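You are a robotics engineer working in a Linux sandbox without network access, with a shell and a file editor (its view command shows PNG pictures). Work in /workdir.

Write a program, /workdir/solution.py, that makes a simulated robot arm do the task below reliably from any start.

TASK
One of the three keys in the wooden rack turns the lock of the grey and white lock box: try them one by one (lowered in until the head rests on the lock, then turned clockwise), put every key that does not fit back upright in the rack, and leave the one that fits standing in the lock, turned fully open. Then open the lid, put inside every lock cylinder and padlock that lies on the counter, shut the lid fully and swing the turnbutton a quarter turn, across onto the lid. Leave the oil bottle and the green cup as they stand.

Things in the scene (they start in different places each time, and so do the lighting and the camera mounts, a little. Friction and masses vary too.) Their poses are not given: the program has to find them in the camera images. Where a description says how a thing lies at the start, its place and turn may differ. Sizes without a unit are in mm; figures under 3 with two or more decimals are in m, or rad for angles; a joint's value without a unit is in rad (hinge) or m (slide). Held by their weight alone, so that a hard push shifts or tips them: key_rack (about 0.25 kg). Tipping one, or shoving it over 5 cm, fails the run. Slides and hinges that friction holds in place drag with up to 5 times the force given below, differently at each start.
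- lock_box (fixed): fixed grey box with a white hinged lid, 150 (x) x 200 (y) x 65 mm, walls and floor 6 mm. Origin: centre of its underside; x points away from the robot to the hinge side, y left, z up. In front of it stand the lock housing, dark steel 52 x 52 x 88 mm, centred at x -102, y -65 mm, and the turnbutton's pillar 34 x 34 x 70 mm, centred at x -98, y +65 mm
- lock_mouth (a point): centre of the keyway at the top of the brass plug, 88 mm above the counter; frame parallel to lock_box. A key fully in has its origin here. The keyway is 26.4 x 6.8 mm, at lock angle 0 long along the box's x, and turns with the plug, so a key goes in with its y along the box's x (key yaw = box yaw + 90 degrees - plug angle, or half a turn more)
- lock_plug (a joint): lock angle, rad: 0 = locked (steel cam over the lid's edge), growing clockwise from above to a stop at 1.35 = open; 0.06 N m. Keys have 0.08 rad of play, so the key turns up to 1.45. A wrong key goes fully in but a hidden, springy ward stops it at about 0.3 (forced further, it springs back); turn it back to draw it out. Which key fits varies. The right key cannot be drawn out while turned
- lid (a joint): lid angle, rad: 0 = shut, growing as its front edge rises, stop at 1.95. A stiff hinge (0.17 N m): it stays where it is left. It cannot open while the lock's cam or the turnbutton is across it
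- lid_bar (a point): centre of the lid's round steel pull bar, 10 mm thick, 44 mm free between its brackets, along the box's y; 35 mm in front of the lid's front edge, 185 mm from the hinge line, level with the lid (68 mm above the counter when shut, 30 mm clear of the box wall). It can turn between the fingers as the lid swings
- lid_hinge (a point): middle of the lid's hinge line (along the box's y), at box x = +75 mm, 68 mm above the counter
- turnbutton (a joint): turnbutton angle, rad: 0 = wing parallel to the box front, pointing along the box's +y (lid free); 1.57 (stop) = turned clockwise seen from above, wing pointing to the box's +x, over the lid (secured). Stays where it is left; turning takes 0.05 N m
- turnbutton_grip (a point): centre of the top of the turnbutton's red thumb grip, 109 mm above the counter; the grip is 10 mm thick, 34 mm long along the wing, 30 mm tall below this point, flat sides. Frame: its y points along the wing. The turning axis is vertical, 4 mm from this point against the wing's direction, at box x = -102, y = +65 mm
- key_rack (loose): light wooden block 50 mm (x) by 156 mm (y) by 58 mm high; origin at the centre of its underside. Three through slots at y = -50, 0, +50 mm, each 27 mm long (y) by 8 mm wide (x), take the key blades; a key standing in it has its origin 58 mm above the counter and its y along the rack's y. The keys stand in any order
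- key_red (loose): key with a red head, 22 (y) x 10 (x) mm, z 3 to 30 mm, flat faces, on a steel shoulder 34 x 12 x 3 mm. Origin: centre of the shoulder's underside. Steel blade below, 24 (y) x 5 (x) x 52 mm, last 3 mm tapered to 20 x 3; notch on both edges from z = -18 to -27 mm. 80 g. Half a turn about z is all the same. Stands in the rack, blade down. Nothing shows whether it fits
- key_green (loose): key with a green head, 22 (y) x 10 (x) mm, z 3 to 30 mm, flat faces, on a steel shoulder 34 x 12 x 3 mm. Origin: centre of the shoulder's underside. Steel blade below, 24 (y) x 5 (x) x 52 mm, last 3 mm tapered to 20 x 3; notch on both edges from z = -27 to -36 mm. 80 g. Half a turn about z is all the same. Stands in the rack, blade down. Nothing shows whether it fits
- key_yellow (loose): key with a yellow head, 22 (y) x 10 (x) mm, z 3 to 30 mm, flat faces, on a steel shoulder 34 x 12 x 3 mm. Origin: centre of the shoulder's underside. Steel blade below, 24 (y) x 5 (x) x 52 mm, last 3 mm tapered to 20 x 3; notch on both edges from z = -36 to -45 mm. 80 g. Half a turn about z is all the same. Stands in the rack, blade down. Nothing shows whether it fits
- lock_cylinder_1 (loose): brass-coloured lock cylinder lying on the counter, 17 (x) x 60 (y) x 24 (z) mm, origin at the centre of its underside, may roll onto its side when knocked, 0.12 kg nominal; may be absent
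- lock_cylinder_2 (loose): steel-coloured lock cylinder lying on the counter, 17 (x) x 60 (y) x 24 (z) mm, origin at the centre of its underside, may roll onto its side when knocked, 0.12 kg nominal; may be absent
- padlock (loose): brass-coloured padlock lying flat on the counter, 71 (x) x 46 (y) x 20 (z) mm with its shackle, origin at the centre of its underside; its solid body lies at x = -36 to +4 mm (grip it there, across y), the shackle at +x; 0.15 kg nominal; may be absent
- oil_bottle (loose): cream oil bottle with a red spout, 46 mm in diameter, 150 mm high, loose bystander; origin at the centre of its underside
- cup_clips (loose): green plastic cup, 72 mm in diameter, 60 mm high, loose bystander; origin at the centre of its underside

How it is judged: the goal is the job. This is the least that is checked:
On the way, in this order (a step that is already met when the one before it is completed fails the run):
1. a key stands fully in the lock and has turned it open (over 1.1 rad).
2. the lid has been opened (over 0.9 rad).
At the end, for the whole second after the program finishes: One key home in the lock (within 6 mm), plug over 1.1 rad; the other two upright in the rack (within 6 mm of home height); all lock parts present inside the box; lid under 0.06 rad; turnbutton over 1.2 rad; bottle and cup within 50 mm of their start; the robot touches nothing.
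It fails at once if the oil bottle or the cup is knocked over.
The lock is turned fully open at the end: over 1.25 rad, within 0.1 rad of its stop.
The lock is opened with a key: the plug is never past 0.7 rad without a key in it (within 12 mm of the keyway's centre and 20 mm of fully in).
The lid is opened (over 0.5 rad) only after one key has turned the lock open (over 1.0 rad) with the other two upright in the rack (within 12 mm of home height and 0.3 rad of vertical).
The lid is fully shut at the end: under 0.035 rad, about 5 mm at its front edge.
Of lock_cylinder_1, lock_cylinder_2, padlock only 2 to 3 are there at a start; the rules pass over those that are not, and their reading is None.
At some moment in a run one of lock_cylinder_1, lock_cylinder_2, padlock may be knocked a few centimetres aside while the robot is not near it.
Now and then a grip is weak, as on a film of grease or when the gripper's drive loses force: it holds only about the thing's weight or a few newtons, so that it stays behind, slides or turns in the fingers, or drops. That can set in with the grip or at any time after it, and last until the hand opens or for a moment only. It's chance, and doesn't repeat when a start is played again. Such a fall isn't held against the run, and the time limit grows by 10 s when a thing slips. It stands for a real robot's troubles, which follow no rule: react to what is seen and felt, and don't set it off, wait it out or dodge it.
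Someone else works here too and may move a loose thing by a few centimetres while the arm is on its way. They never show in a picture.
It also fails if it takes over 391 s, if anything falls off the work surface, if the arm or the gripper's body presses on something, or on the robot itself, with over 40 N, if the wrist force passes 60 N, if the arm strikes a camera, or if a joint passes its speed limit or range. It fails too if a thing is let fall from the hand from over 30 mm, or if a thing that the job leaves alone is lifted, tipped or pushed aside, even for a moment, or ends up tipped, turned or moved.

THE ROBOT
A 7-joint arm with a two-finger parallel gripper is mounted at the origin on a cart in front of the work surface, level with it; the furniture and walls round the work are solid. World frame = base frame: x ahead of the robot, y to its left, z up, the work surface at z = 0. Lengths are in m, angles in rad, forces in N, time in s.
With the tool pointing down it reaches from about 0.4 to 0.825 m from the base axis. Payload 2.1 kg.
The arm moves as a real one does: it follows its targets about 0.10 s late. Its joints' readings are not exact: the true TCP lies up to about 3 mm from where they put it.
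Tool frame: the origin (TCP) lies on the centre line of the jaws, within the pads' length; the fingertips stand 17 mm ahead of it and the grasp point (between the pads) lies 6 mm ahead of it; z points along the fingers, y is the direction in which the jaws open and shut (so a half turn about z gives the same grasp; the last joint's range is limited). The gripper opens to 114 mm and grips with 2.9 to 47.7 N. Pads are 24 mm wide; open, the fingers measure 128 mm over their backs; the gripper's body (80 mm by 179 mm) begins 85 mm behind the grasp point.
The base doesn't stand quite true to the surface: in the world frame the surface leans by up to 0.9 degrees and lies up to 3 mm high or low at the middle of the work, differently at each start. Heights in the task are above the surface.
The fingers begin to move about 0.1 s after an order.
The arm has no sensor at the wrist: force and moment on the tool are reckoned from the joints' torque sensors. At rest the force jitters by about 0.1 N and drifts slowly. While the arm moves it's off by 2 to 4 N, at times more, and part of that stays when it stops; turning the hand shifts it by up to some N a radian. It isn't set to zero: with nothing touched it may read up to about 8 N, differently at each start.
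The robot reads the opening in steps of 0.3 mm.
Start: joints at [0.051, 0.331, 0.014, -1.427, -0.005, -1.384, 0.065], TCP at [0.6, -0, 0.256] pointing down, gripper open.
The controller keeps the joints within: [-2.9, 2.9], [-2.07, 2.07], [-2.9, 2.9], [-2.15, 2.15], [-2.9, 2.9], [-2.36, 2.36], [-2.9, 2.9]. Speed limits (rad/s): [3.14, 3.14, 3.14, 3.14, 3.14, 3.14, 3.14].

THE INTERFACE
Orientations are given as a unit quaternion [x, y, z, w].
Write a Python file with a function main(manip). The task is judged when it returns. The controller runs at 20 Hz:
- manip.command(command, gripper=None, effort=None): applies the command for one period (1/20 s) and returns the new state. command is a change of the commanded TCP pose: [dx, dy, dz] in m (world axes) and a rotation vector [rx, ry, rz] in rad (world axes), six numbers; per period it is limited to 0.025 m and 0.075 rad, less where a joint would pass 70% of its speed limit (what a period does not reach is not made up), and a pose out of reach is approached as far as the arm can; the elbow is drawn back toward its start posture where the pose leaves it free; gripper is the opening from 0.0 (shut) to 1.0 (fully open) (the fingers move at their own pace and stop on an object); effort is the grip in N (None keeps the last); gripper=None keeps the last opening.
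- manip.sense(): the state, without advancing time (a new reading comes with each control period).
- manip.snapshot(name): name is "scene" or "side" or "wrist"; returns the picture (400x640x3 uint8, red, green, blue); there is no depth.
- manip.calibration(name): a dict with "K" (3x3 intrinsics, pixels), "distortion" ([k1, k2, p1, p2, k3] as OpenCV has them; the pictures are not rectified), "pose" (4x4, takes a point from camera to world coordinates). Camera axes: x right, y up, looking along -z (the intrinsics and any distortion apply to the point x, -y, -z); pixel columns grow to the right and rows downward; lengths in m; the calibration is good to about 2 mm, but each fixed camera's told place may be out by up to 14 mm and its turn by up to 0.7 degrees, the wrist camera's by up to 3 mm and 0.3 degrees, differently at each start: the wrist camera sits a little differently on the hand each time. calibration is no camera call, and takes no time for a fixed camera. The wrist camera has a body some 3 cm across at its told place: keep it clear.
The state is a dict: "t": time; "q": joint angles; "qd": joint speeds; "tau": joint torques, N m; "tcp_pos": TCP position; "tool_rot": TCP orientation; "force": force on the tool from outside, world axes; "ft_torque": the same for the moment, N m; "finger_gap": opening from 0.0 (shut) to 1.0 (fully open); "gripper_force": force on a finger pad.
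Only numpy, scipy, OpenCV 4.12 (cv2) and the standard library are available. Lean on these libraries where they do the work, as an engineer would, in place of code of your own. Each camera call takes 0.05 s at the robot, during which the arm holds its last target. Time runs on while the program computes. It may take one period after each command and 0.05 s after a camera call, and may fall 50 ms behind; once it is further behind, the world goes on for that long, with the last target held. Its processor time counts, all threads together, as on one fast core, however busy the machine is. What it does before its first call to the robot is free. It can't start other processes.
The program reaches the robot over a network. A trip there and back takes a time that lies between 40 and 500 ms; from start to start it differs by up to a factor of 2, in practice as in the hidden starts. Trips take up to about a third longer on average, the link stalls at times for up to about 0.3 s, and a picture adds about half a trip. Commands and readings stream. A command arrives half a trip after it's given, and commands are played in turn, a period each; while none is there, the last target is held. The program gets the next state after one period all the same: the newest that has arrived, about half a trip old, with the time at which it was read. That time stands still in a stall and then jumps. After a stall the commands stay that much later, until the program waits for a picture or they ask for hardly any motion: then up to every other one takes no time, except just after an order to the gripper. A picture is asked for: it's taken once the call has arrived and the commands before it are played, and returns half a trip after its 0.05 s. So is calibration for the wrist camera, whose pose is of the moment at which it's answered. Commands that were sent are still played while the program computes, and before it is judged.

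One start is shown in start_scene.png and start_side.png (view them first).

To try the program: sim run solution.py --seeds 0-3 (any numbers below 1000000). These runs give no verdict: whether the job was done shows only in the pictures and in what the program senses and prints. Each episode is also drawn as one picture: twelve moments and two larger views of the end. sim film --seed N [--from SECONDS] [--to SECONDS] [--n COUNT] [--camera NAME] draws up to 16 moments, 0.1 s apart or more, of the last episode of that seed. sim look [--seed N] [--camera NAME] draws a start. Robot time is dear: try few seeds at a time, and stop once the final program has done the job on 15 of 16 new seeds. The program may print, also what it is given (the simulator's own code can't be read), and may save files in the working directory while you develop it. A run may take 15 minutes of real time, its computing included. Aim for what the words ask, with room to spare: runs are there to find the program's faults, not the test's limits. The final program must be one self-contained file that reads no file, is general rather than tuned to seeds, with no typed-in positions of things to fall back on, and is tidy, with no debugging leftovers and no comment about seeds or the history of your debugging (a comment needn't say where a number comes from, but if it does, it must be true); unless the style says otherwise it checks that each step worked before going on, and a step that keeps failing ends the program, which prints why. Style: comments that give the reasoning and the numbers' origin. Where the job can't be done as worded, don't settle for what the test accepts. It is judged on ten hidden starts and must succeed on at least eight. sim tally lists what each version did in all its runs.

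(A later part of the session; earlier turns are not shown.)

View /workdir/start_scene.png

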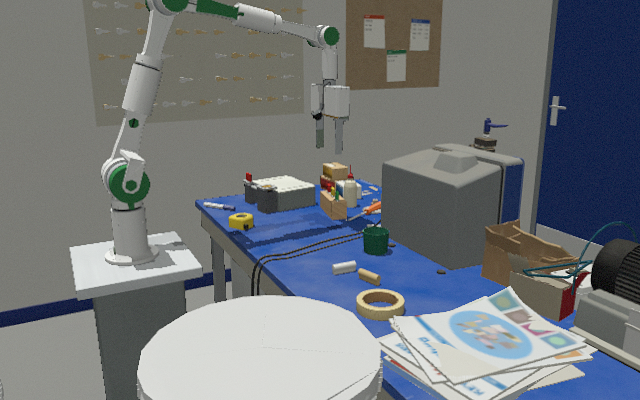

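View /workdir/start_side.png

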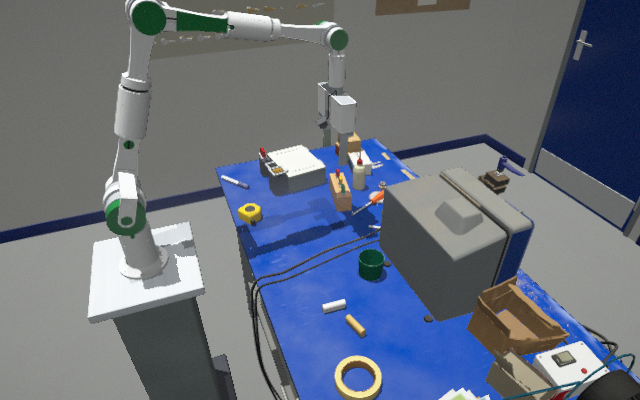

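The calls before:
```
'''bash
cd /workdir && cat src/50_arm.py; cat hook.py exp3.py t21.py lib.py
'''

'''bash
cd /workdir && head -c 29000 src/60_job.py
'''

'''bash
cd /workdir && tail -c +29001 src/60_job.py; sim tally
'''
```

```text

# ---------------------------------------------------------------- the arm

def hand_yaw(matrix):
    """Yaw of the hand, read off the jaws' direction so that it holds for a leaning hand too."""
    return np.arctan2(matrix[0, 1], -matrix[1, 1])


def ease(share):
    """Minimum-jerk progress; its peak speed is 1.875 and its peak acceleration 5.77."""
    return share ** 3 * (10 - 15 * share + 6 * share ** 2)


class Arm:
    """Streams poses to the controller and keeps track of the target it holds."""

    def __init__(self, manip):
        self.manip = manip
        self.state = manip.sense()
        times = []
        for _ in range(4):      # each wrist calibration takes one trip over the network
            calibration = manip.calibration("wrist")
            self.state = manip.sense()
            times.append(self.state["t"])
        self.trip = float(np.median(np.diff(times)))
        self.camera = Camera(calibration, self.tool)
        self.target = self.tool
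        self.forces = [self.state["force"]]

    @property
    def tool(self):
        return pose(self.state["tcp_pos"], Rotation.from_quat(self.state["tool_rot"]).as_rotvec())

    @property
    def gap(self):
        return self.state["finger_gap"] * MAX_GAP

    @property
    def force(self):
        """Mean of the last three readings, as single ones jitter by a newton in motion."""
        return np.mean(self.forces, 0)

    def send(self, change=(0,) * 6, **gripper):
        self.state = self.manip.command(list(change), **gripper)
        self.forces = self.forces[-2:] + [self.state["force"]]

    def step(self, goal):
        turn = Rotation.from_matrix(goal[:3, :3] @ self.target[:3, :3].T).as_rotvec()
        self.send(np.append(goal[:3, 3] - self.target[:3, 3], turn))
        self.target = goal

    def wait(self, seconds):
        """Hold until the readings are `seconds` later than the last command's arrival."""
        end = self.state["t"] + self.trip + seconds
        while self.state["t"] < end:
            self.send()

    def settle(self):
        """Wait until the arm has caught up with its target and come to rest."""
        self.wait(0.1)
        end, trail = self.state["t"] + 1.5, []
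        while self.state["t"] < end:
            if not trail or self.state["t"] > trail[-1][0]:
                trail = trail[-3:] + [(self.state["t"], self.tool)]
            drift = np.linalg.inv(trail[0][1]) @ self.tool
            if (len(trail) == 4 and np.linalg.norm(drift[:3, 3]) < 0.0003
                    and Rotation.from_matrix(drift[:3, :3]).magnitude() < 0.003):
                return
            self.send()

    def follow(self, path, seconds, stop=None):
        """Run along path(0..1), easing in and out. False if stop() cut it short."""
        count = max(3, int(np.ceil(seconds / PERIOD)))
        for index in range(1, count + 1):
            self.step(path(ease(index / count)))
            if stop is not None and stop():
                return False
        return True

    def move(self, goal, speed=0.35, spin=1.3, stop=None):
        """Straight to `goal` at these peak speeds and at most 1 m/s2. The yaw never wraps
        through half a turn, which keeps the last joint inside its range."""
        start, yaws = self.target, (hand_yaw(self.target), hand_yaw(goal))
        first, last = (Rotation.from_matrix((flat_pose(0, -yaw) @ end)[:3, :3])
                       for yaw, end in zip(yaws, (start, goal)))
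        lean, shift = (last * first.inv()).as_rotvec(), goal[:3, 3] - start[:3, 3]

        def path(share):
            turn = Rotation.from_rotvec(UP * (yaws[0] + share * (yaws[1] - yaws[0])))
            turn = turn * Rotation.from_rotvec(share * lean) * first
            return pose(start[:3, 3] + share * shift, turn.as_rotvec())

        distance, angle = np.linalg.norm(shift), np.hypot(yaws[1] - yaws[0], np.linalg.norm(lean))
        seconds = max(1.875 * distance / speed, 1.875 * angle / spin, np.sqrt(5.77 * distance),
                      np.sqrt(angle))
        return self.follow(path, seconds, stop)

    def rise_to(self, height, speed=0.35):
        if self.target[2, 3] < height:
            self.move(shifted(self.target, (height - self.target[2, 3]) * UP), speed)

    def feel(self, way, distance, limit=7.0, creep=0.0, stop=None):
        """Go `distance` along `way`, the last `creep` of it extra slowly, until something pushes
        back with `limit` (above the 2 to 4 N that mere motion shows) or stop() holds. Then
        takes the load off and returns how far it came; None if the way was free.
        The arm's stiffness measured 4.5 N/mm, so the speed is such that it overshoots by at
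        most 6 mm before news of a contact takes effect, and it halts while the link stalls."""
        start, origin, rest = self.target, self.tool[:3, 3], self.force
        speed = 0.006 / (1.2 * self.trip + 0.1)
        done, stale, end = 0.0, 0, np.inf
        while self.state["t"] < end:
            pace = speed * (0.4 if distance - done <= creep else 1)
            done = min(done + (pace * PERIOD if stale < 2 else 0), distance)
            before = self.state["t"]
            self.step(shifted(start, way * done))
            stale = stale + 1 if self.state["t"] == before else 0
            if (rest - self.force) @ way > limit or (stop is not None and stop()):
                reached = (self.tool[:3, 3] - origin) @ way
                for share in (0.5, 1):
                    self.step(shifted(start, way * (done + share * (reached - 0.0008 - done))))
                return reached
            if done == distance:
                end = min(end, self.state["t"] + self.trip + 0.2)
        return None

    def set_gap(self, gap, effort=None):
        """Order the fingers to this opening without waiting for them."""
        self.send(gripper=gap / MAX_GAP, effort=effort)

    def grip(self, gap, effort=None):
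        """Order the fingers to this opening, wait until they stop, and return the opening."""
        self.set_gap(gap, effort)
        self.wait(0.2)
        before = np.inf
        while abs(self.gap - before) > 0.0004:
            before, end = self.gap, self.state["t"] + 0.12
            while self.state["t"] < end:
                self.send()
        return self.gap

    def look(self):
        """A wrist picture from rest, in free air. The arm then stands on the controller's
        target, to about 0.5 mm, so this also corrects the record of that target: gradually,
        or at once if it is far out, as at the start."""
        self.settle()
        image = self.manip.snapshot("wrist")
        self.state = self.manip.sense()
        miss = np.linalg.inv(self.target) @ self.tool
        shift, turn = miss[:3, 3], Rotation.from_matrix(miss[:3, :3]).as_rotvec()
        gain = 1.0 if np.linalg.norm(shift) > 0.002 or np.linalg.norm(turn) > 0.02 else 0.25
        self.target = self.target @ pose(gain * shift, gain * turn)
        return View(self.camera, image, self.tool, self.gap)


import pickle as _pk, os as _os, traceback as _tb
np.set_printoptions(precision=4,suppress=True,linewidth=170)
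_main=main
_LOG=dict(states=[],pics=[],notes=[])
_look=Arm.look; _send=Arm.send
def _l(self):
    v=_look(self); _LOG['pics'].append((self.state['t'],v.image.astype('u1'),v.tool,v.gap,self.camera.mount.copy(),_tb.extract_stack()[-2].name)); _LOG['cam']=(self.camera.matrix,self.camera.distortion,self.camera.told_mount); return v
def _s(self,*a,**k):
    _send(self,*a,**k); _LOG['states'].append((self.state,self.target))
Arm.look=_l; Arm.send=_s
def main(m):
    try: _main(m)
    except Exception: print(_tb.format_exc())
    finally:
        k=0
        while _os.path.exists(f'd/r{k}.pkl'):k+=1
        _pk.dump(_LOG,open(f'd/r{k}.pkl','wb')); print('log',k)

_feel=Arm.feel
def _f(self,way,distance,*a,**k):
    r=_feel(self,way,distance,*a,**k); n=_tb.extract_stack()[-2].name
    if r is not None or n not in('grasp_key','draw_key','swing_lid','turn_button'): print('        feel',n,round(self.state['t'],1),'dist %.1f'%(distance*1e3),None if r is None else round(r*1e3,1))
    return r
Arm.feel=_f
# fault injection: let the first carried key go at a random moment
import random as _r
_send2=Arm.send; _F=dict(n=0,done=False,delay=_r.SystemRandom().randint(*DELAY))
def _s2(self,change=(0,)*6,**k):
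    if not _F['done'] and .008<self.gap<.012 and self.state['gripper_force']>5:
        _F['n']+=1
        if _F['n']==_F['delay']: k=dict(gripper=.016/MAX_GAP);print('INJECT',self.state['t'],self.tool[:3,3])
    if _F['n']>=_F['delay'] and not _F['done']:
        _F['m']=_F.get('m',0)+1
        if _F['m']==9: k=dict(gripper=0.);_F['done']=True
    _send2(self,change,**k)
Arm.send=_s2
def _run(self):
    self.survey_box();self.survey_rack();p=sorted(self.slots,key=self.slots.get)[-1];self.say(str(self.settle_key(p)))
Job.run=_run
from lib import *
for k in (19,15,13,12):
    L,V=load(k)
    for v in V[1:4]: v.camera=V[0].camera
    b=find_box(V[0]);b,_=calibrate_on_box(V[:4],b);rack=find_rack(V[4],b);o=[]
    for v in V:
        if v.name=='look_at_slot' and v.gap>.05:
            rack=fit_rack(v,b,rack,(6,3,2));s=min(SLOTS,key=lambda s:apart(key_in_rack(rack,s),v.tool));f=key_in_rack(rack,s)
            o.append(round(float((np.linalg.inv(f)@centred_on_key(v,f))[0,3]*1e3),2))
    print(k,o)
L,V=load(17)
for v in V[1:4]: v.camera=V[0].camera
b=find_box(V[0]);b,_=calibrate_on_box(V[:4],b);rack=find_rack(V[11],b)
j=Job.__new__(Job);j.box=b;j.rack=rack;j.lid=0
known = [apply(frame, corners(np.subtract(low, 0.002), np.add(high, 0.002))) for frame, low, high in j.solids()]
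C=Clutter(*map(np.vstack,zip(*[find_parts(v,b,known)[1] for v in V[11:13]])))
key=fallen_key(V[9:11],b,'yellow',head_patches(V[8],b,'yellow',.03)[0]);print(key,apply(np.linalg.inv(b)@key,HEAD_MIDDLE))
p=key_as_part(key,b);g=plan_grasp(p,j.solids(),C);print(p,g)
import time;t=time.time();print(free_spot(b,j.solids(),C,p,g),time.time()-t)
im=np.zeros((800,500,3),'u1')
for P,c in zip(C,((90,90,90),(0,255,0),(0,0,255))):
    for x,y in P: cv2.circle(im,(int((x-.25)*1000),int((.3-y)*1000)),1,c,-1)
cv2.imwrite('z.png',im)
from collections import Counter
for x,y in ((.42,-.3),(.45,-.24),(.48,-.24),(.48,-.39)):
  for side in (-1,1):
    frame = on_counter(b, (x, y, 0), np.arctan2(y,x) + side * np.pi / 2);key = frame @ lying_frame((0.0275, 0, 0.007), 0, LYING_TILT)
    hand = frame @ pose(0, (.5, 0, 0)) @ np.linalg.inv(p.frame) @ g.hand
    print(x,y,side,leaning_grasp(key,b,j.solids(),C) is not None,hand_yaw(hand)-np.arctan2(y,x),np.hypot(*apply(hand, -0.25 * UP)[:2]),clearance(apply(hand,np.vstack(hand_points(g.gap))),j.solids(),clutter_columns(C.low,C.tall,.07)),leaning_hand(key,b,1)[:3,2],key[:3,2])
import glob,pickle
exec(''.join(open(f).read() for f in sorted(glob.glob('/workdir/src/[0-9]*.py'))))
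np.set_printoptions(precision=4,suppress=True,linewidth=170)
def TT(s):
    return pose(s['tcp_pos'],Rotation.from_quat(s['tool_rot']).as_rotvec())
def draw(v,P=None,k=2,mask=True):
    im=v.image.astype('u1')[...,::-1].copy()
    im=cv2.resize(im,None,fx=k,fy=k,interpolation=cv2.INTER_CUBIC)
    if mask:
        cs,_=cv2.findContours(cv2.resize(v.clear,None,fx=k,fy=k,interpolation=cv2.INTER_NEAREST),cv2.RETR_LIST,cv2.CHAIN_APPROX_NONE);cv2.drawContours(im,cs,-1,(255,255,0),1)
    if P is not None:
        for u in v.project(P): 
            if abs(u).max()<2000: cv2.circle(im,tuple(np.round(((u+.5)*k-.5)*16).astype(int)),20,(255,0,255),-1,cv2.LINE_AA,4)
    return im
def sheet(ims,n,f='z.png'):
    ims=list(ims)
    while len(ims)%n: ims.append(np.zeros_like(ims[0]))
    cv2.imwrite(f,np.vstack([np.hstack(ims[i:i+n]) for i in range(0,len(ims),n)]))
def load(k):
    L=pickle.load(open(f'/workdir/d/r{k}.pkl','rb'));V=[]
    for t,im,tool,gap,mount,name in L['pics']:
        cam=Camera(dict(K=L['cam'][0],distortion=L['cam'][1],pose=L['cam'][2]),np.eye(4));cam.mount=mount
        v=View(cam,im,tool,gap);v.t=t;v.name=name;V.append(v)
    return L,V
def label(im,s):
    cv2.putText(im,s,(5,18),0,.6,(0,255,255),2);return im
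def allpics(k,a=0,b=99,n=4,sc=.75):
    L,V=load(k);sheet([label(draw(v,k=sc,mask=False),f'{i} {v.t:.1f} {v.name}') for i,v in enumerate(V) if a<=i<b],n)
```

```text

# ---------------------------------------------------------------- the job

# Viewpoints (TCP, fingers down) that between them cover the part of the counter in reach.
LEFT_VIEW, MIDDLE_VIEW = (0.53, 0.23, 0.30), (0.57, 0.02, 0.28)
SURVEY_VIEWS = ((0.47, 0.0, 0.30), (0.47, -0.30, 0.30))
KEY_HOVER = 0.025           # blade's end above an opening: more than a key can slide and be held
CARRY_HEIGHT = 0.17         # TCP with a lock part: the gripper's body clears the open lid
SAFE_HEIGHT = 0.29          # TCP with the fingertips above the lid's bar at any angle
LID_OPEN = 1.85             # leaning back enough to leave room for the camera over the box
ATTEMPTS = 4


def in_work_area(point):
    return 0.28 < point[0] < 0.72 and -0.60 < point[1] < 0.45


def within_reach(point, height):
    """A TCP position at this height over the point, or just beyond it if it is too near."""
    return (*point[:2] * max(1, NEAREST_REACH / np.linalg.norm(point[:2])), height)


class Job:
    def __init__(self, manip):
        self.arm = Arm(manip)
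        self.box = self.rack = None
        self.lock_angle = self.lid = 0.0
        self.slots = {}             # colour of a key -> its slot in the rack
        self.held = HELD_KEY
        self.stowed = []            # where parts were put in the box

    def say(self, text):
        print(f"[{self.arm.state['t']:5.1f} s] {text}")

    def run(self):
        self.survey_box()
        self.survey_rack()
        self.unlock()
        self.open_lid()
        self.stow_parts()
        self.shut_lid()
        self.turn_button(np.pi / 2)
        self.say("done")

    def look_from(self, position):
        self.arm.move(hand_pose(np.eye(4), position, 0))
        return self.arm.look()

    # ------------------------------------------------------------ finding things

    def survey_box(self):
        """Find the box, and calibrate the camera's mount on it."""
        arm = self.arm
        for offset in ((0, 0, 0), (0.04, -0.05, 0.03), (-0.02, 0.06, 0.03)):
            views = [self.look_from(np.add(LEFT_VIEW, offset))]
            box = find_box(views[0])
            if box is not None:
                break
        else:
            raise Failure("the lock box was not found")
        for yaw in (-1.3, 0.0, 1.5):
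            arm.move(hand_pose(box, MOUTH + 0.065 * UP, yaw))
            views.append(arm.look())
        self.box, share = calibrate_on_box(views, box)
        if share < 0.55:
            raise Failure(f"the box's edges fit the pictures badly ({share:.0%})")
        self.lock_angle = plug_angle(views[2], self.box, 0.0) or 0.0
        self.say(f"box at {self.box[:3, 3].round(3)}, yaw {yaw_of(self.box):.2f}")
        if (button_angle(views, self.box) or 0.0) > 0.6:        # would reach over the lid
            self.turn_button(0.0)

    def survey_rack(self):
        """Find the rack from high up, and which key stands in which slot."""
        self.arm.rise_to(0.19)
        for offset, yaw in (((0, -0.04, 0), np.pi / 2), ((-0.04, -0.06, 0.02), 0), ((0, 0.07, 0.02), 0)):
            self.arm.move(hand_pose(np.eye(4), np.add(MIDDLE_VIEW, offset), yaw))
            view = self.arm.look()
            rack = find_rack(view, self.box)
            if rack is None:
                continue
            self.rack = rack
            if not self.slots:
                found = {standing_key(view, key_in_rack(rack, slot)): slot for slot in SLOTS}
                if None in found or len(found) < 3:
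                    continue
                self.slots = found
            self.say(f"rack at {rack[:3, 3].round(3)}, yaw {yaw_of(rack):.2f}")
            return
        raise Failure("the rack with its keys was not found")

    def look_at_slot(self, paint, offset):
        """Go to `offset` from a key's place in the rack and measure the rack afresh, as someone
        may have moved it. Returns the picture."""
        for _ in range(ATTEMPTS):
            self.arm.move(hand_pose(key_in_rack(self.rack, self.slots[paint]), offset, 0))
            view = self.arm.look()
            before, rack = self.rack, fit_rack(view, self.box, self.rack, (6, 3, 2))
            if rack is None:
                self.survey_rack()
                continue
            self.rack = rack
            if apart(before, rack) < 0.004:
                return view
        raise Failure("the rack can't be measured from close by")

    def look_at_lock(self):
        """From above the lock, with an empty hand: its angle, and the colour of the key in it."""
        self.arm.set_gap(0.07)
        self.arm.rise_to(apply(self.box, MOUTH)[2] + 0.075)
        for _ in range(2):
            guess = self.lock_angle
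            self.arm.move(hand_pose(key_in_lock(self.box, guess), 0.075 * UP, 0))
            view = self.arm.look()
            angle = plug_angle(view, self.box, guess)
            self.lock_angle = 0.7 if angle is None else angle       # mid-range: all is in reach
            if abs(self.lock_angle - guess) < 0.3 and angle is not None:
                break
        if angle is None:
            raise Failure("the lock's plug can't be seen")
        return standing_key(view, key_in_lock(self.box, angle))

    # ------------------------------------------------------------ handling keys

    def lost_key(self):
        return self.arm.gap < 0.006     # the head is 10 mm thick

    def check_held(self):
        if self.lost_key():
            raise Slipped

    def grasp_key(self, frame):
        """From above: close on the head of the key that stands at `frame`."""
        arm, above = self.arm, 0.026        # fingertips 3 mm over the head
        arm.set_gap(0.034)
        arm.move(hand_pose(frame, (KEY_GRASP + above) * UP, 0))
        arm.settle()
        reached = arm.feel(-frame[:3, 2], above)
        if reached is not None and reached < above - 0.006:
            raise Slipped
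        if not 0.008 < arm.grip(0, MAX_GRIP) < 0.013:
            raise Slipped
        self.held = HELD_KEY

    def carry_key_to(self, frame, offset):
        """Move so that the held key's origin is at `offset` in `frame`, and the key upright."""
        self.arm.move(frame @ pose(offset) @ np.linalg.inv(self.held), stop=self.lost_key)
        self.check_held()

    def measure_held(self, view, paint):
        self.check_held()
        held = key_in_hand(view, paint)
        if held is not None:
            self.held = held
        slip = np.linalg.inv(HELD_KEY) @ self.held
        if np.linalg.norm(apply(slip, -BLADE * UP) + BLADE * UP) > 0.004:
            self.say(f"the {paint} key has moved in the fingers: its end by "
                     f"{(1000 * (apply(slip, -BLADE * UP) + BLADE * UP)).round(1)} mm")

    def lower_key(self, frame):
        """From the hover: lower the held key until its shoulder rests at `frame`. Coming down in
        one go keeps the joints from reversing, where their friction would throw the blade
        aside. False, and back at the hover, if it is stopped short."""
        arm, above = self.arm, BLADE + 0.006
        early, late = 0.0055, 0.009     # the seat's height is uncertain; the last notch is 8 mm off
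        self.carry_key_to(frame, above * UP)
        arm.settle()
        reached = arm.feel(-frame[:3, 2], above + late, creep=early + late, stop=self.lost_key)
        self.check_held()
        if reached is not None and reached > above - early:
            return True
        self.say("the key stopped short" if reached else "the key found no seat")
        self.draw_key(frame)
        return False

    def draw_key(self, frame):
        """Draw the held key up out of `frame`, to the hover. A notch can catch on an edge, so
        pull gently, and after a catch try a little to the side."""
        arm = self.arm
        for aside in (-0.0006, 0.0012, -0.0012, 0.0):
            left = BLADE - apply(np.linalg.inv(frame), (arm.target @ self.held)[:3, 3])[2] - 0.005
            caught = left > 0 and arm.feel(frame[:3, 2], left, 12.0, stop=self.lost_key) is not None
            self.check_held()
            if not caught:
                arm.move(shifted(arm.target, (KEY_HOVER + 0.005 + min(left, 0)) * frame[:3, 2]))
                return
            self.say("the key caught on the way out")
            arm.move(shifted(arm.target, aside * frame[:3, 0] - 0.002 * frame[:3, 2]))
            arm.settle()
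        raise Failure("the key can't be drawn out")

    # Where else to aim, along and across the blade, if a key is stopped short.
    RETRY_AIMS = ((0, 0, 0), (-0.0008, 0, 0), (0.0008, 0, 0), (0, 0.0012, 0), (0, -0.0012, 0))

    def put_in_lock(self, paint):
        for aim in self.RETRY_AIMS:
            # 8 mm to the side, the plug's brass lies behind the blade's end.
            self.carry_key_to(key_in_lock(self.box, self.lock_angle), (0, -0.008, BLADE + KEY_HOVER))
            view = self.arm.look()
            self.measure_held(view, paint)
            angle = plug_angle(view, self.box, self.lock_angle)
            self.lock_angle = self.lock_angle if angle is None else angle
            if self.lower_key(key_in_lock(self.box, self.lock_angle) @ pose(KEYWAY_AIM + aim)):
                return
        raise Failure(f"the {paint} key doesn't go into the lock")

    def put_in_rack(self, paint):
        for aim in self.RETRY_AIMS:
            # 15 mm to the side, wood lies behind the blade's end; 12 mm back, the fingers leave
            # one end of the rack in view.
            view = self.look_at_slot(paint, (-0.012, 0.015, KEY_GRASP + BLADE + KEY_HOVER))
            self.measure_held(view, paint)
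            if self.lower_key(key_in_rack(self.rack, self.slots[paint]) @ pose(np.multiply(aim, 2))):
                self.arm.grip(0.034)
                self.arm.set_gap(0.07)
                self.arm.move(shifted(self.arm.target, 0.05 * UP))
                return
        raise Failure(f"the {paint} key doesn't go back into the rack")

    def turn_key(self, angle, spin=0.8, stop=None):
        """Turn the seated key about the lock's axis, to this angle of the hand."""
        arm, axis = self.arm, key_in_lock(self.box, 0)
        start = np.linalg.inv(axis) @ arm.target
        turn = -angle - hand_yaw(start)
        return arm.follow(lambda share: axis @ flat_pose(0, share * turn) @ start,
                          max(1.875 * abs(turn) / spin, 0.4), stop)

    def try_key(self):
        """With a key seated in the lock and held: turn it fully open (True), or find the ward in
        the way and turn it back (False). With the hand at 0.5 rad, the ward twists the head
        hard enough to pry the jaws apart (1.1 mm or more, measured), which the plug's friction
        never does. That is a cleaner sign than the wrist's torque, which drifts by 0.4 N m."""
        arm, closed = self.arm, self.arm.gap
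        if self.lock_angle < 0.5:
            self.turn_key(0.5)
            arm.settle()
            if arm.gap - closed > 0.0007:
                weak = arm.state["gripper_force"] < 0.8 * MAX_GRIP      # then it proves nothing
                self.turn_key(-0.1)         # past zero by the play, to bring the plug home
                self.turn_key(0.0)
                arm.settle()
                self.lock_angle = 0.0
                if weak:
                    raise Slipped
                return False
        # To the stop at 1.35, plus the key's play and a little for the give of wrist and pads.
        turned = self.turn_key(1.5, stop=lambda: not 0.006 < arm.gap < closed + 0.003)
        self.lock_angle = min(-hand_yaw(np.linalg.inv(self.box) @ arm.target), 1.35)
        if not turned:
            arm.move(arm.tool)
            raise Slipped
        arm.settle()
        self.turn_key(1.42)
        return True

    def find_key(self, paint):
        """After a slip: let go, and see where the key is."""
        self.say(f"the {paint} key has slipped")
        self.arm.grip(0.034)
        self.arm.rise_to(0.17)
        order = ["lock", "rack"]
        if apart(self.arm.tool, self.rack) < apart(self.arm.tool, key_in_lock(self.box, 0)):
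            order.reverse()
        for place in order:
            if self.see_key(place, paint) is not None:
                self.say(f"it stands in the {place}")
                return place
        return "counter"

    def see_key(self, place, paint):
        """The key's frame if it is seen standing in this place, else None. The hand ends up
        open above it."""
        if place == "lock":
            there = self.look_at_lock() == paint
            return key_in_lock(self.box, self.lock_angle) if there else None
        self.arm.set_gap(0.07)
        if apart(self.arm.target, self.rack) > 0.07:
            self.arm.rise_to(0.16)
        view = self.look_at_slot(paint, 0.08 * UP)
        frame = centred_on_key(view, key_in_rack(self.rack, self.slots[paint]))
        return frame if standing_key(view, frame) == paint else None

    def settle_key(self, paint):
        """Try one key, and leave it turned open in the lock (True) or upright in the rack.
        Whenever it slips, the work goes on from wherever it is then found."""
        arm, place, fits = self.arm, "rack", None
        for _ in range(2 * ATTEMPTS):
            try:
                if place == "counter":
                    self.rescue_key(paint)
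                    if self.see_key("lock", paint) is None:
                        raise Slipped
                    place = "lock"
                if place == "rack":
                    frame = self.see_key("rack", paint)
                    if frame is None:
                        raise Slipped
                    if fits is False:
                        return False
                    self.grasp_key(frame)
                    arm.move(shifted(arm.target, (BLADE + 0.035) * frame[:3, 2]), speed=0.12)
                    arm.rise_to(apply(self.box, MOUTH)[2] + KEY_GRASP + BLADE + KEY_HOVER)
                    self.check_held()
                    self.put_in_lock(paint)
                    slip = np.linalg.inv(HELD_KEY) @ self.held
                    if abs(slip[2, 3]) > 0.005 or abs(slip[0, 2]) > 0.05:   # too poor a hold to turn
                        arm.grip(0.034)
                        place = "lock"
                if place == "lock":
                    self.grasp_key(key_in_lock(self.box, self.lock_angle) @ pose(KEYWAY_AIM / 2))
                fits = self.try_key()
                if fits:
                    arm.grip(0.034)
                    if self.look_at_lock() == paint and self.lock_angle > 1.3:
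                        return True
                    raise Slipped
                self.draw_key(key_in_lock(self.box, 0))
                self.put_in_rack(paint)
                place = "rack"
            except Slipped:
                place = self.find_key(paint)
        raise Failure(f"the {paint} key keeps slipping")

    def unlock(self):
        for _ in range(2):      # a second round, in case the right key was misjudged
            for paint in sorted(self.slots, key=self.slots.get, reverse=True):
                if self.settle_key(paint):
                    self.say(f"the {paint} key fits: lock open at {self.lock_angle:.2f} rad")
                    return
                self.say(f"the {paint} key doesn't fit and is back in the rack")
        raise Failure("none of the keys turns the lock")

    # ------------------------------------------------------------ a fallen key

    def find_fallen_key(self, paint):
        """The frame of a key that has fallen, from two close pictures of each patch of its
        colour, starting where the hand now is."""
        arm = self.arm
        arm.set_gap(MAX_GAP)
        arm.rise_to(0.19)
        for position in ((*arm.target[:2, 3], 0.28), MIDDLE_VIEW, LEFT_VIEW, *SURVEY_VIEWS):
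            view = self.look_from(position)
            for guess in head_patches(view, self.box, paint, 0.03):
                if not in_work_area(guess):
                    continue
                views = [self.look_from(within_reach(guess + (-0.02, side, 0), 0.19))
                         for side in (-0.025, 0.045)]
                key = fallen_key(views, self.box, paint, guess)
                if key is not None:
                    return key
        raise Failure(f"the {paint} key has fallen and can't be found")

    def rescue_key(self, paint):
        """Stand a fallen key in the lock, where it can be grasped from above again. Picked up
        with the hand leaning one way, it hangs upright when the hand leans the other way."""
        arm = self.arm
        for _ in range(ATTEMPTS):
            key = self.find_fallen_key(paint)
            self.say(f"it lies at {key[:3, 3].round(3)}")
            arm.rise_to(SAFE_HEIGHT)
            clutter = self.survey_parts()[1]
            hand = leaning_grasp(key, self.box, self.solids(), clutter)
            if hand is not None:
                break
            self.lay_key_out(key, clutter)
        else:
            raise Failure(f"the {paint} key can't be picked up where it lies")
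        arm.set_gap(0.04)
        arm.move(shifted(hand, (0.19 - hand[2, 3]) * UP))
        arm.move(shifted(hand, 0.015 * UP))
        arm.settle()
        reached = arm.feel(-UP, 0.025, limit=6.0, creep=0.02)
        if reached is None or reached < 0.005:
            raise Slipped
        self.held = np.linalg.inv(shifted(hand, 0.001 * UP)) @ key      # just off the counter
        if not 0.018 < arm.grip(0, MAX_GRIP) < 0.026:
            raise Slipped
        arm.rise_to(0.21, speed=0.2)
        lock = max((key_in_lock(self.box, self.lock_angle) @ flat_pose(KEYWAY_AIM, turn)
                    for turn in (0, np.pi)),
                   key=lambda frame: hand_yaw(frame @ np.linalg.inv(self.held)))
        self.carry_key_to(lock, (BLADE + 2 * KEY_HOVER) * UP)
        for aside in (0, 0.0025, -0.0025, 0.005, -0.005):       # the hold is less well known
            if self.lower_key(lock @ pose((0, aside, 0))):
                arm.grip(0.04)
                arm.move(arm.target @ pose(-0.06 * UP))
                arm.rise_to(0.19)
                return
        raise Failure(f"the {paint} key, picked up again, doesn't go into the lock")

    def lay_key_out(self, key, clutter):
        """Move a key that is hemmed in, on edge or propped up to a free place, and lay it flat."""
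        arm, part = self.arm, key_as_part(key, self.box)
        grasp = plan_grasp(part, self.solids(), clutter)
        hand = free_spot(self.box, self.solids(), clutter, part, grasp)
        if hand is None:
            raise Failure("there is no free place to lay the key")
        if self.pick_up(grasp, 0.003):
            arm.move(shifted(hand, (CARRY_HEIGHT - hand[2, 3]) * UP))
            above = 0.03 if part.ends else 0.07
            arm.move(shifted(hand, above * UP))
            arm.grip(0, 8.0)        # lightly, so that a hanging blade swings level as it lands
            arm.feel(-UP, above + 0.005, limit=6.0, creep=0.02)
            arm.grip(grasp.width + 0.025)
            arm.rise_to(CARRY_HEIGHT)

    # ------------------------------------------------------------ lid and turnbutton

    def look_at_lid(self, low, high):
        """Measure the lid, which is known to be between these angles."""
        self.arm.rise_to(SAFE_HEIGHT)
        self.arm.set_gap(MAX_GAP)
        for x, y in ((0.7 * bar_point((low + high) / 2)[0], -0.03), (0.0, -0.06)):
            self.arm.move(hand_pose(self.box, (x, y, SAFE_HEIGHT), np.pi / 2))
            angle = lid_angle(self.arm.look(), self.box, low - 0.1, high + 0.1)
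            if angle is not None:
                self.lid = angle
                self.say(f"lid seen at {angle:.2f} rad")
                return
        raise Failure("the lid can't be seen")

    def swing_lid(self, goal):
        """Take the lid by its bar along the hinge's arc; True, with the bar still held, if it
        came along. The hand stays upright and the bar turns between the pads."""
        arm, start, reach = self.arm, self.lid, 0.0
        arm.set_gap(0.03)
        arm.rise_to(0.16)
        above = hand_pose(self.box, bar_point(start) + 0.026 * UP, np.pi / 2)
        arm.move(shifted(above, max(arm.target[2, 3] - above[2, 3], 0) * UP))
        arm.move(above)
        arm.settle()
        if arm.feel(-self.box[:3, 2], 0.026) is not None:
            return False
        rest = arm.force

        def trouble():
            return not 0.007 < arm.gap < 0.014 or np.linalg.norm(arm.force - rest) > 28

        def arc(share):
            """A pull towards the hinge or a push from it only shows that the arc is a little
            out, so yield to it, slowly enough for the link's delay."""
            nonlocal reach
            self.lid = start + share * (goal - start)
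            outward = (bar_point(self.lid) - HINGE) / BAR_RADIUS
            load = (arm.force - rest) @ self.box[:3, :3] @ outward
            reach = np.clip(reach + 3e-4 * PERIOD * (load - np.clip(load, -3, 3)), -0.006, 0.006)
            return hand_pose(self.box, bar_point(self.lid) + reach * outward, np.pi / 2)

        arm.grip(0, 20.0)       # four times the hinge's greatest drag at the bar
        if trouble() or not arm.follow(arc, 1.0 + 2.4 * abs(goal - start), trouble):
            self.say("the lid's bar slipped or stuck")
            arm.move(arm.tool)
            return False
        arm.settle()
        return not trouble()

    def open_lid(self):
        for _ in range(ATTEMPTS):
            start, held = self.lid, self.swing_lid(LID_OPEN)
            self.arm.grip(0.028)
            if not held:
                self.look_at_lid(start, self.lid)
            if self.lid > LID_OPEN - 0.05:
                self.say("lid open")
                return
        raise Failure("the lid doesn't open")

    def shut_lid(self):
        arm = self.arm
        for _ in range(ATTEMPTS):
            start, held = self.lid, self.swing_lid(0.04)
            if held:            # the last 7 mm by feel, until the lid bears on the box
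                arm.feel(-self.box[:3, 2], 0.018, limit=10.0, creep=0.018)
            arm.grip(0.028)
            if held:
                arm.rise_to(0.16)
                arm.set_gap(MAX_GAP)
                arm.move(hand_pose(self.box, (-0.05, 0, 0.16), 0))
                angle = lid_ajar(arm.look(), self.box)
                if angle is not None and angle < 0.02:
                    self.lid = 0.0
                    self.say(f"lid shut ({angle:.3f} rad)")
                    return
            self.look_at_lid(0.0 if held else self.lid, 0.25 if held else start)
        raise Failure("the lid doesn't shut")

    def turn_button(self, goal):
        arm, angle = self.arm, 0.8
        for _ in range(ATTEMPTS + 1):
            arm.set_gap(0.06)
            arm.rise_to(0.16)
            arm.move(hand_pose(self.box, BUTTON_AXIS + 0.05 * UP, np.pi / 2 - angle))
            angle = button_angle([arm.look()], self.box)
            if angle is None:
                raise Failure("the turnbutton can't be seen")
            self.say(f"turnbutton at {angle:.2f} rad")
            if abs(angle - goal) < 0.13:
                return
            arm.set_gap(0.034)
            arm.move(hand_pose(self.box, BUTTON_AXIS + 0.021 * UP, np.pi / 2 - angle))
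            arm.settle()
            # Down to where the fingertips cover 22 of the grip's 30 mm.
            if arm.feel(-self.box[:3, 2], 0.026) is None and 0.008 < arm.grip(0, 30.0) < 0.014:
                arm.move(arm.target @ flat_pose(0, goal + 0.02 - angle), spin=1.0)
                arm.settle()
                angle = goal
            arm.grip(0.034)
        raise Failure("the turnbutton doesn't turn")

    # ------------------------------------------------------------ the lock parts

    def solids(self):
        """The box with all that stands on it, and the rack with its keys."""
        return [(self.box, (-0.075, -0.1, 0), (0.08, 0.1, 0.068)),
                (self.box, (-0.128, -0.091, 0), (-0.075, -0.039, MOUTH[2])),
                (self.box, (-0.112, -0.082, 0), (-0.092, -0.048, MOUTH[2] + 0.03)),
                (self.box, (-0.119, 0.048, 0), (-0.075, 0.105, BUTTON_AXIS[2])),
                (self.box @ lid_frame(self.lid), (-0.115, -0.1, 0.063), (0.075, 0.1, 0.074)),
                (self.rack, (-0.025, -0.078, 0), (0.025, 0.078, RACK_SIZE[2])),
                (self.rack, (-0.006, -0.067, 0), (0.006, 0.067, RACK_SIZE[2] + 0.03))]

    def scan(self, position):
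        """The parts on the counter and the clutter, as seen from here."""
        view = self.look_from(position)
        if apart(view.tool, self.rack) < 0.15 and position[2] > 0.25:
            rack = find_rack(view, self.box)
            self.rack = self.rack if rack is None else rack
        known = [apply(frame, corners(np.subtract(low, 0.002), np.add(high, 0.002)))
                 for frame, low, high in self.solids()]
        parts, clutter = find_parts(view, self.box, known)
        return [part for part in parts if in_work_area(part.frame[:3, 3])], clutter

    def survey_parts(self):
        self.arm.set_gap(MAX_GAP)
        self.arm.rise_to(SAFE_HEIGHT)
        parts, clutters = [], []
        for position in SURVEY_VIEWS:
            found, clutter = self.scan(position)
            parts += [p for p in found if all(apart(p.frame, q.frame) > 0.03 for q in parts)]
            clutters.append(clutter)
        return parts[::-1], Clutter(*map(np.vstack, zip(*clutters)))

    def stow_parts(self):
        """Stow what is seen, then look again, until the counter is clear."""
        mistaken = []       # places where a close look showed no part after all
        for _ in range(ATTEMPTS + 1):
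            parts, clutter = self.survey_parts()
            parts = [p for p in parts if sum(apart(p.frame, f) < 0.02 for f in mistaken) < 2]
            self.say("on the counter: " + (", ".join(part.name for part in parts) or "nothing"))
            if not parts:
                if len(self.stowed) < 2:
                    raise Failure("fewer than two lock parts were found")
                return
            for seen in parts:
                part, near = self.look_at_part(seen)
                if part is None:
                    mistaken.append(seen.frame)
                    continue
                grasp = plan_grasp(part, self.solids(),
                                   near._replace(tall=np.vstack([near.tall, clutter.tall])))
                self.say(f"picking the {part.name} at {part.frame[:2, 3].round(3)}")
                if self.pick_up(grasp, grasp.width - 0.012):
                    self.place_part(part, grasp)
                else:
                    self.say(f"missed the {part.name}")
        raise Failure("a lock part can't be stowed")

    def look_at_part(self, seen):
        """Look again from straight above a part, as it may have been moved. Returns the part,
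        or None, and the clutter round it."""
        self.arm.set_gap(MAX_GAP)
        self.arm.rise_to(0.19)
        for _ in range(3):      # the camera is ahead of the TCP
            parts, clutter = self.scan(within_reach(seen.frame[:3, 3] + (-0.045, 0.01, 0), 0.19))
            part = min((p for p in parts if p.name == seen.name and apart(p.frame, seen.frame) < 0.08),
                       key=lambda p: apart(p.frame, seen.frame), default=None)
            if part is None or apart(part.frame, seen.frame) < 0.02:
                break
            seen = part
        return part, clutter

    def pick_up(self, grasp, thinnest):
        """Feel for the counter with the fingertips either side of a thing, then grip and lift.
        True if something of at least the `thinnest` width came along."""
        arm = self.arm
        if grasp.room < -0.008:
            raise Failure("there is no room for the hand round what it has to pick up")
        arm.set_gap(grasp.gap)
        arm.move(shifted(grasp.hand, (CARRY_HEIGHT - grasp.hand[2, 3]) * UP))
        # Start feeling above the parts, or in a tight place above the rack and the box. The
        # counter's height is known to about 7 mm, and a part's top is 17 mm up or more.
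        above, early, late = 0.034 if grasp.room > 0.004 else 0.095, 0.011, 0.006
        arm.move(shifted(grasp.hand, above * UP))
        arm.settle()
        reached = arm.feel(-UP, above + late, limit=6.0, creep=0.015)
        if reached is not None:
            arm.move(shifted(arm.target, 0.002 * UP))
        if reached is None or reached > above - early:
            if thinnest < arm.grip(0, MAX_GRIP) < grasp.width + 0.012:
                arm.rise_to(CARRY_HEIGHT, speed=0.25)
                if arm.gap > thinnest:
                    return True
        arm.grip(grasp.gap)
        arm.rise_to(CARRY_HEIGHT)
        return False

    def place_part(self, part, grasp):
        """Set the part down in the box. The jaws lie along the box's y, so the gripper's body
        passes between the lid and the key; the
```

```text
 padlock takes the middle, cylinders the sides."""
        arm, width = self.arm, self.arm.gap

        def dropped():
            return arm.gap < width - 0.009

        if part.name == "padlock":      # gripped 16 mm off its middle, with the shackle either way
            spots = [(-0.006 if grasp.hand[:3, 0] @ part.frame[:3, 0] < 0 else -0.025, 0.0)]
        elif grasp.lengthwise:
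            spots = [(-0.035, 0.04), (-0.035, -0.04)]
        else:
            spots = [(-0.015, 0.057), (-0.015, -0.057)]
        spot = min(spots, key=lambda spot: sum(spot[1] * other[1] > 0 for other in self.stowed))
        above, beyond = 0.035, 0.008        # felt from above anything that may lie there
        rest = hand_pose(self.box, (*spot, BOX_FLOOR + TIP + 0.003), 0)
        if (arm.move(shifted(rest, (CARRY_HEIGHT - rest[2, 3]) * UP), speed=0.3, stop=dropped)
                and arm.move(shifted(rest, above * UP), speed=0.2, stop=dropped)):
            arm.settle()
            arm.feel(-UP, above + beyond, limit=6.0, creep=1.5 * beyond, stop=dropped)
        if dropped():
            self.say(f"the {part.name} slipped from the fingers")
        if not dropped() or apart(arm.tool, rest) < 0.04:
            self.stowed.append(spot)
        arm.grip(width + 0.012)
        arm.rise_to(CARRY_HEIGHT)


def main(manip):
    job = Job(manip)
    try:
        job.run()
    except Failure as failure:
        job.say(f"giving up: {failure}")
version 1, probe.py: 1 runs, on seeds 0; peak wrist force 1 N, highest fall 0 mm, largest shift of a thing to be left alone 0 mm
version 2, probe2.py: 3 runs, on seeds 1-3; peak wrist force 20 N, highest fall 0 mm, largest shift of a thing to be left alone 0 mm
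version 3, run.py: 1 runs, on seeds 0; peak wrist force 37 N, highest fall 0 mm, largest shift of a thing to be left alone 0 mm
version 4, run.py: 2 runs, on seeds 0-1; peak wrist force 33 N, highest fall 0 mm, largest shift of a thing to be left alone 0 mm
version 5, run.py: 1 runs, on seeds 0; peak wrist force 26 N, highest fall 0 mm, largest shift of a thing to be left alone 0 mm
version 6, run.py: 1 runs, on seeds 2; peak wrist force 6 N, highest fall 0 mm, largest shift of a thing to be left alone 0 mm
version 7, run.py: 4 runs, on seeds 1-4; peak wrist force 39 N, highest fall 0 mm, largest shift of a thing to be left alone 0 mm
version 8, run.py: 8 runs, on seeds 0-1,3,5-9; peak wrist force 33 N, highest fall 0 mm, largest shift of a thing to be left alone 0 mm
version 9, run.py: 3 runs, on seeds 10-12; peak wrist force 60 N, highest fall 59 mm, largest shift of a thing to be left alone 0 mm
The program as it stands hasn't run.
```

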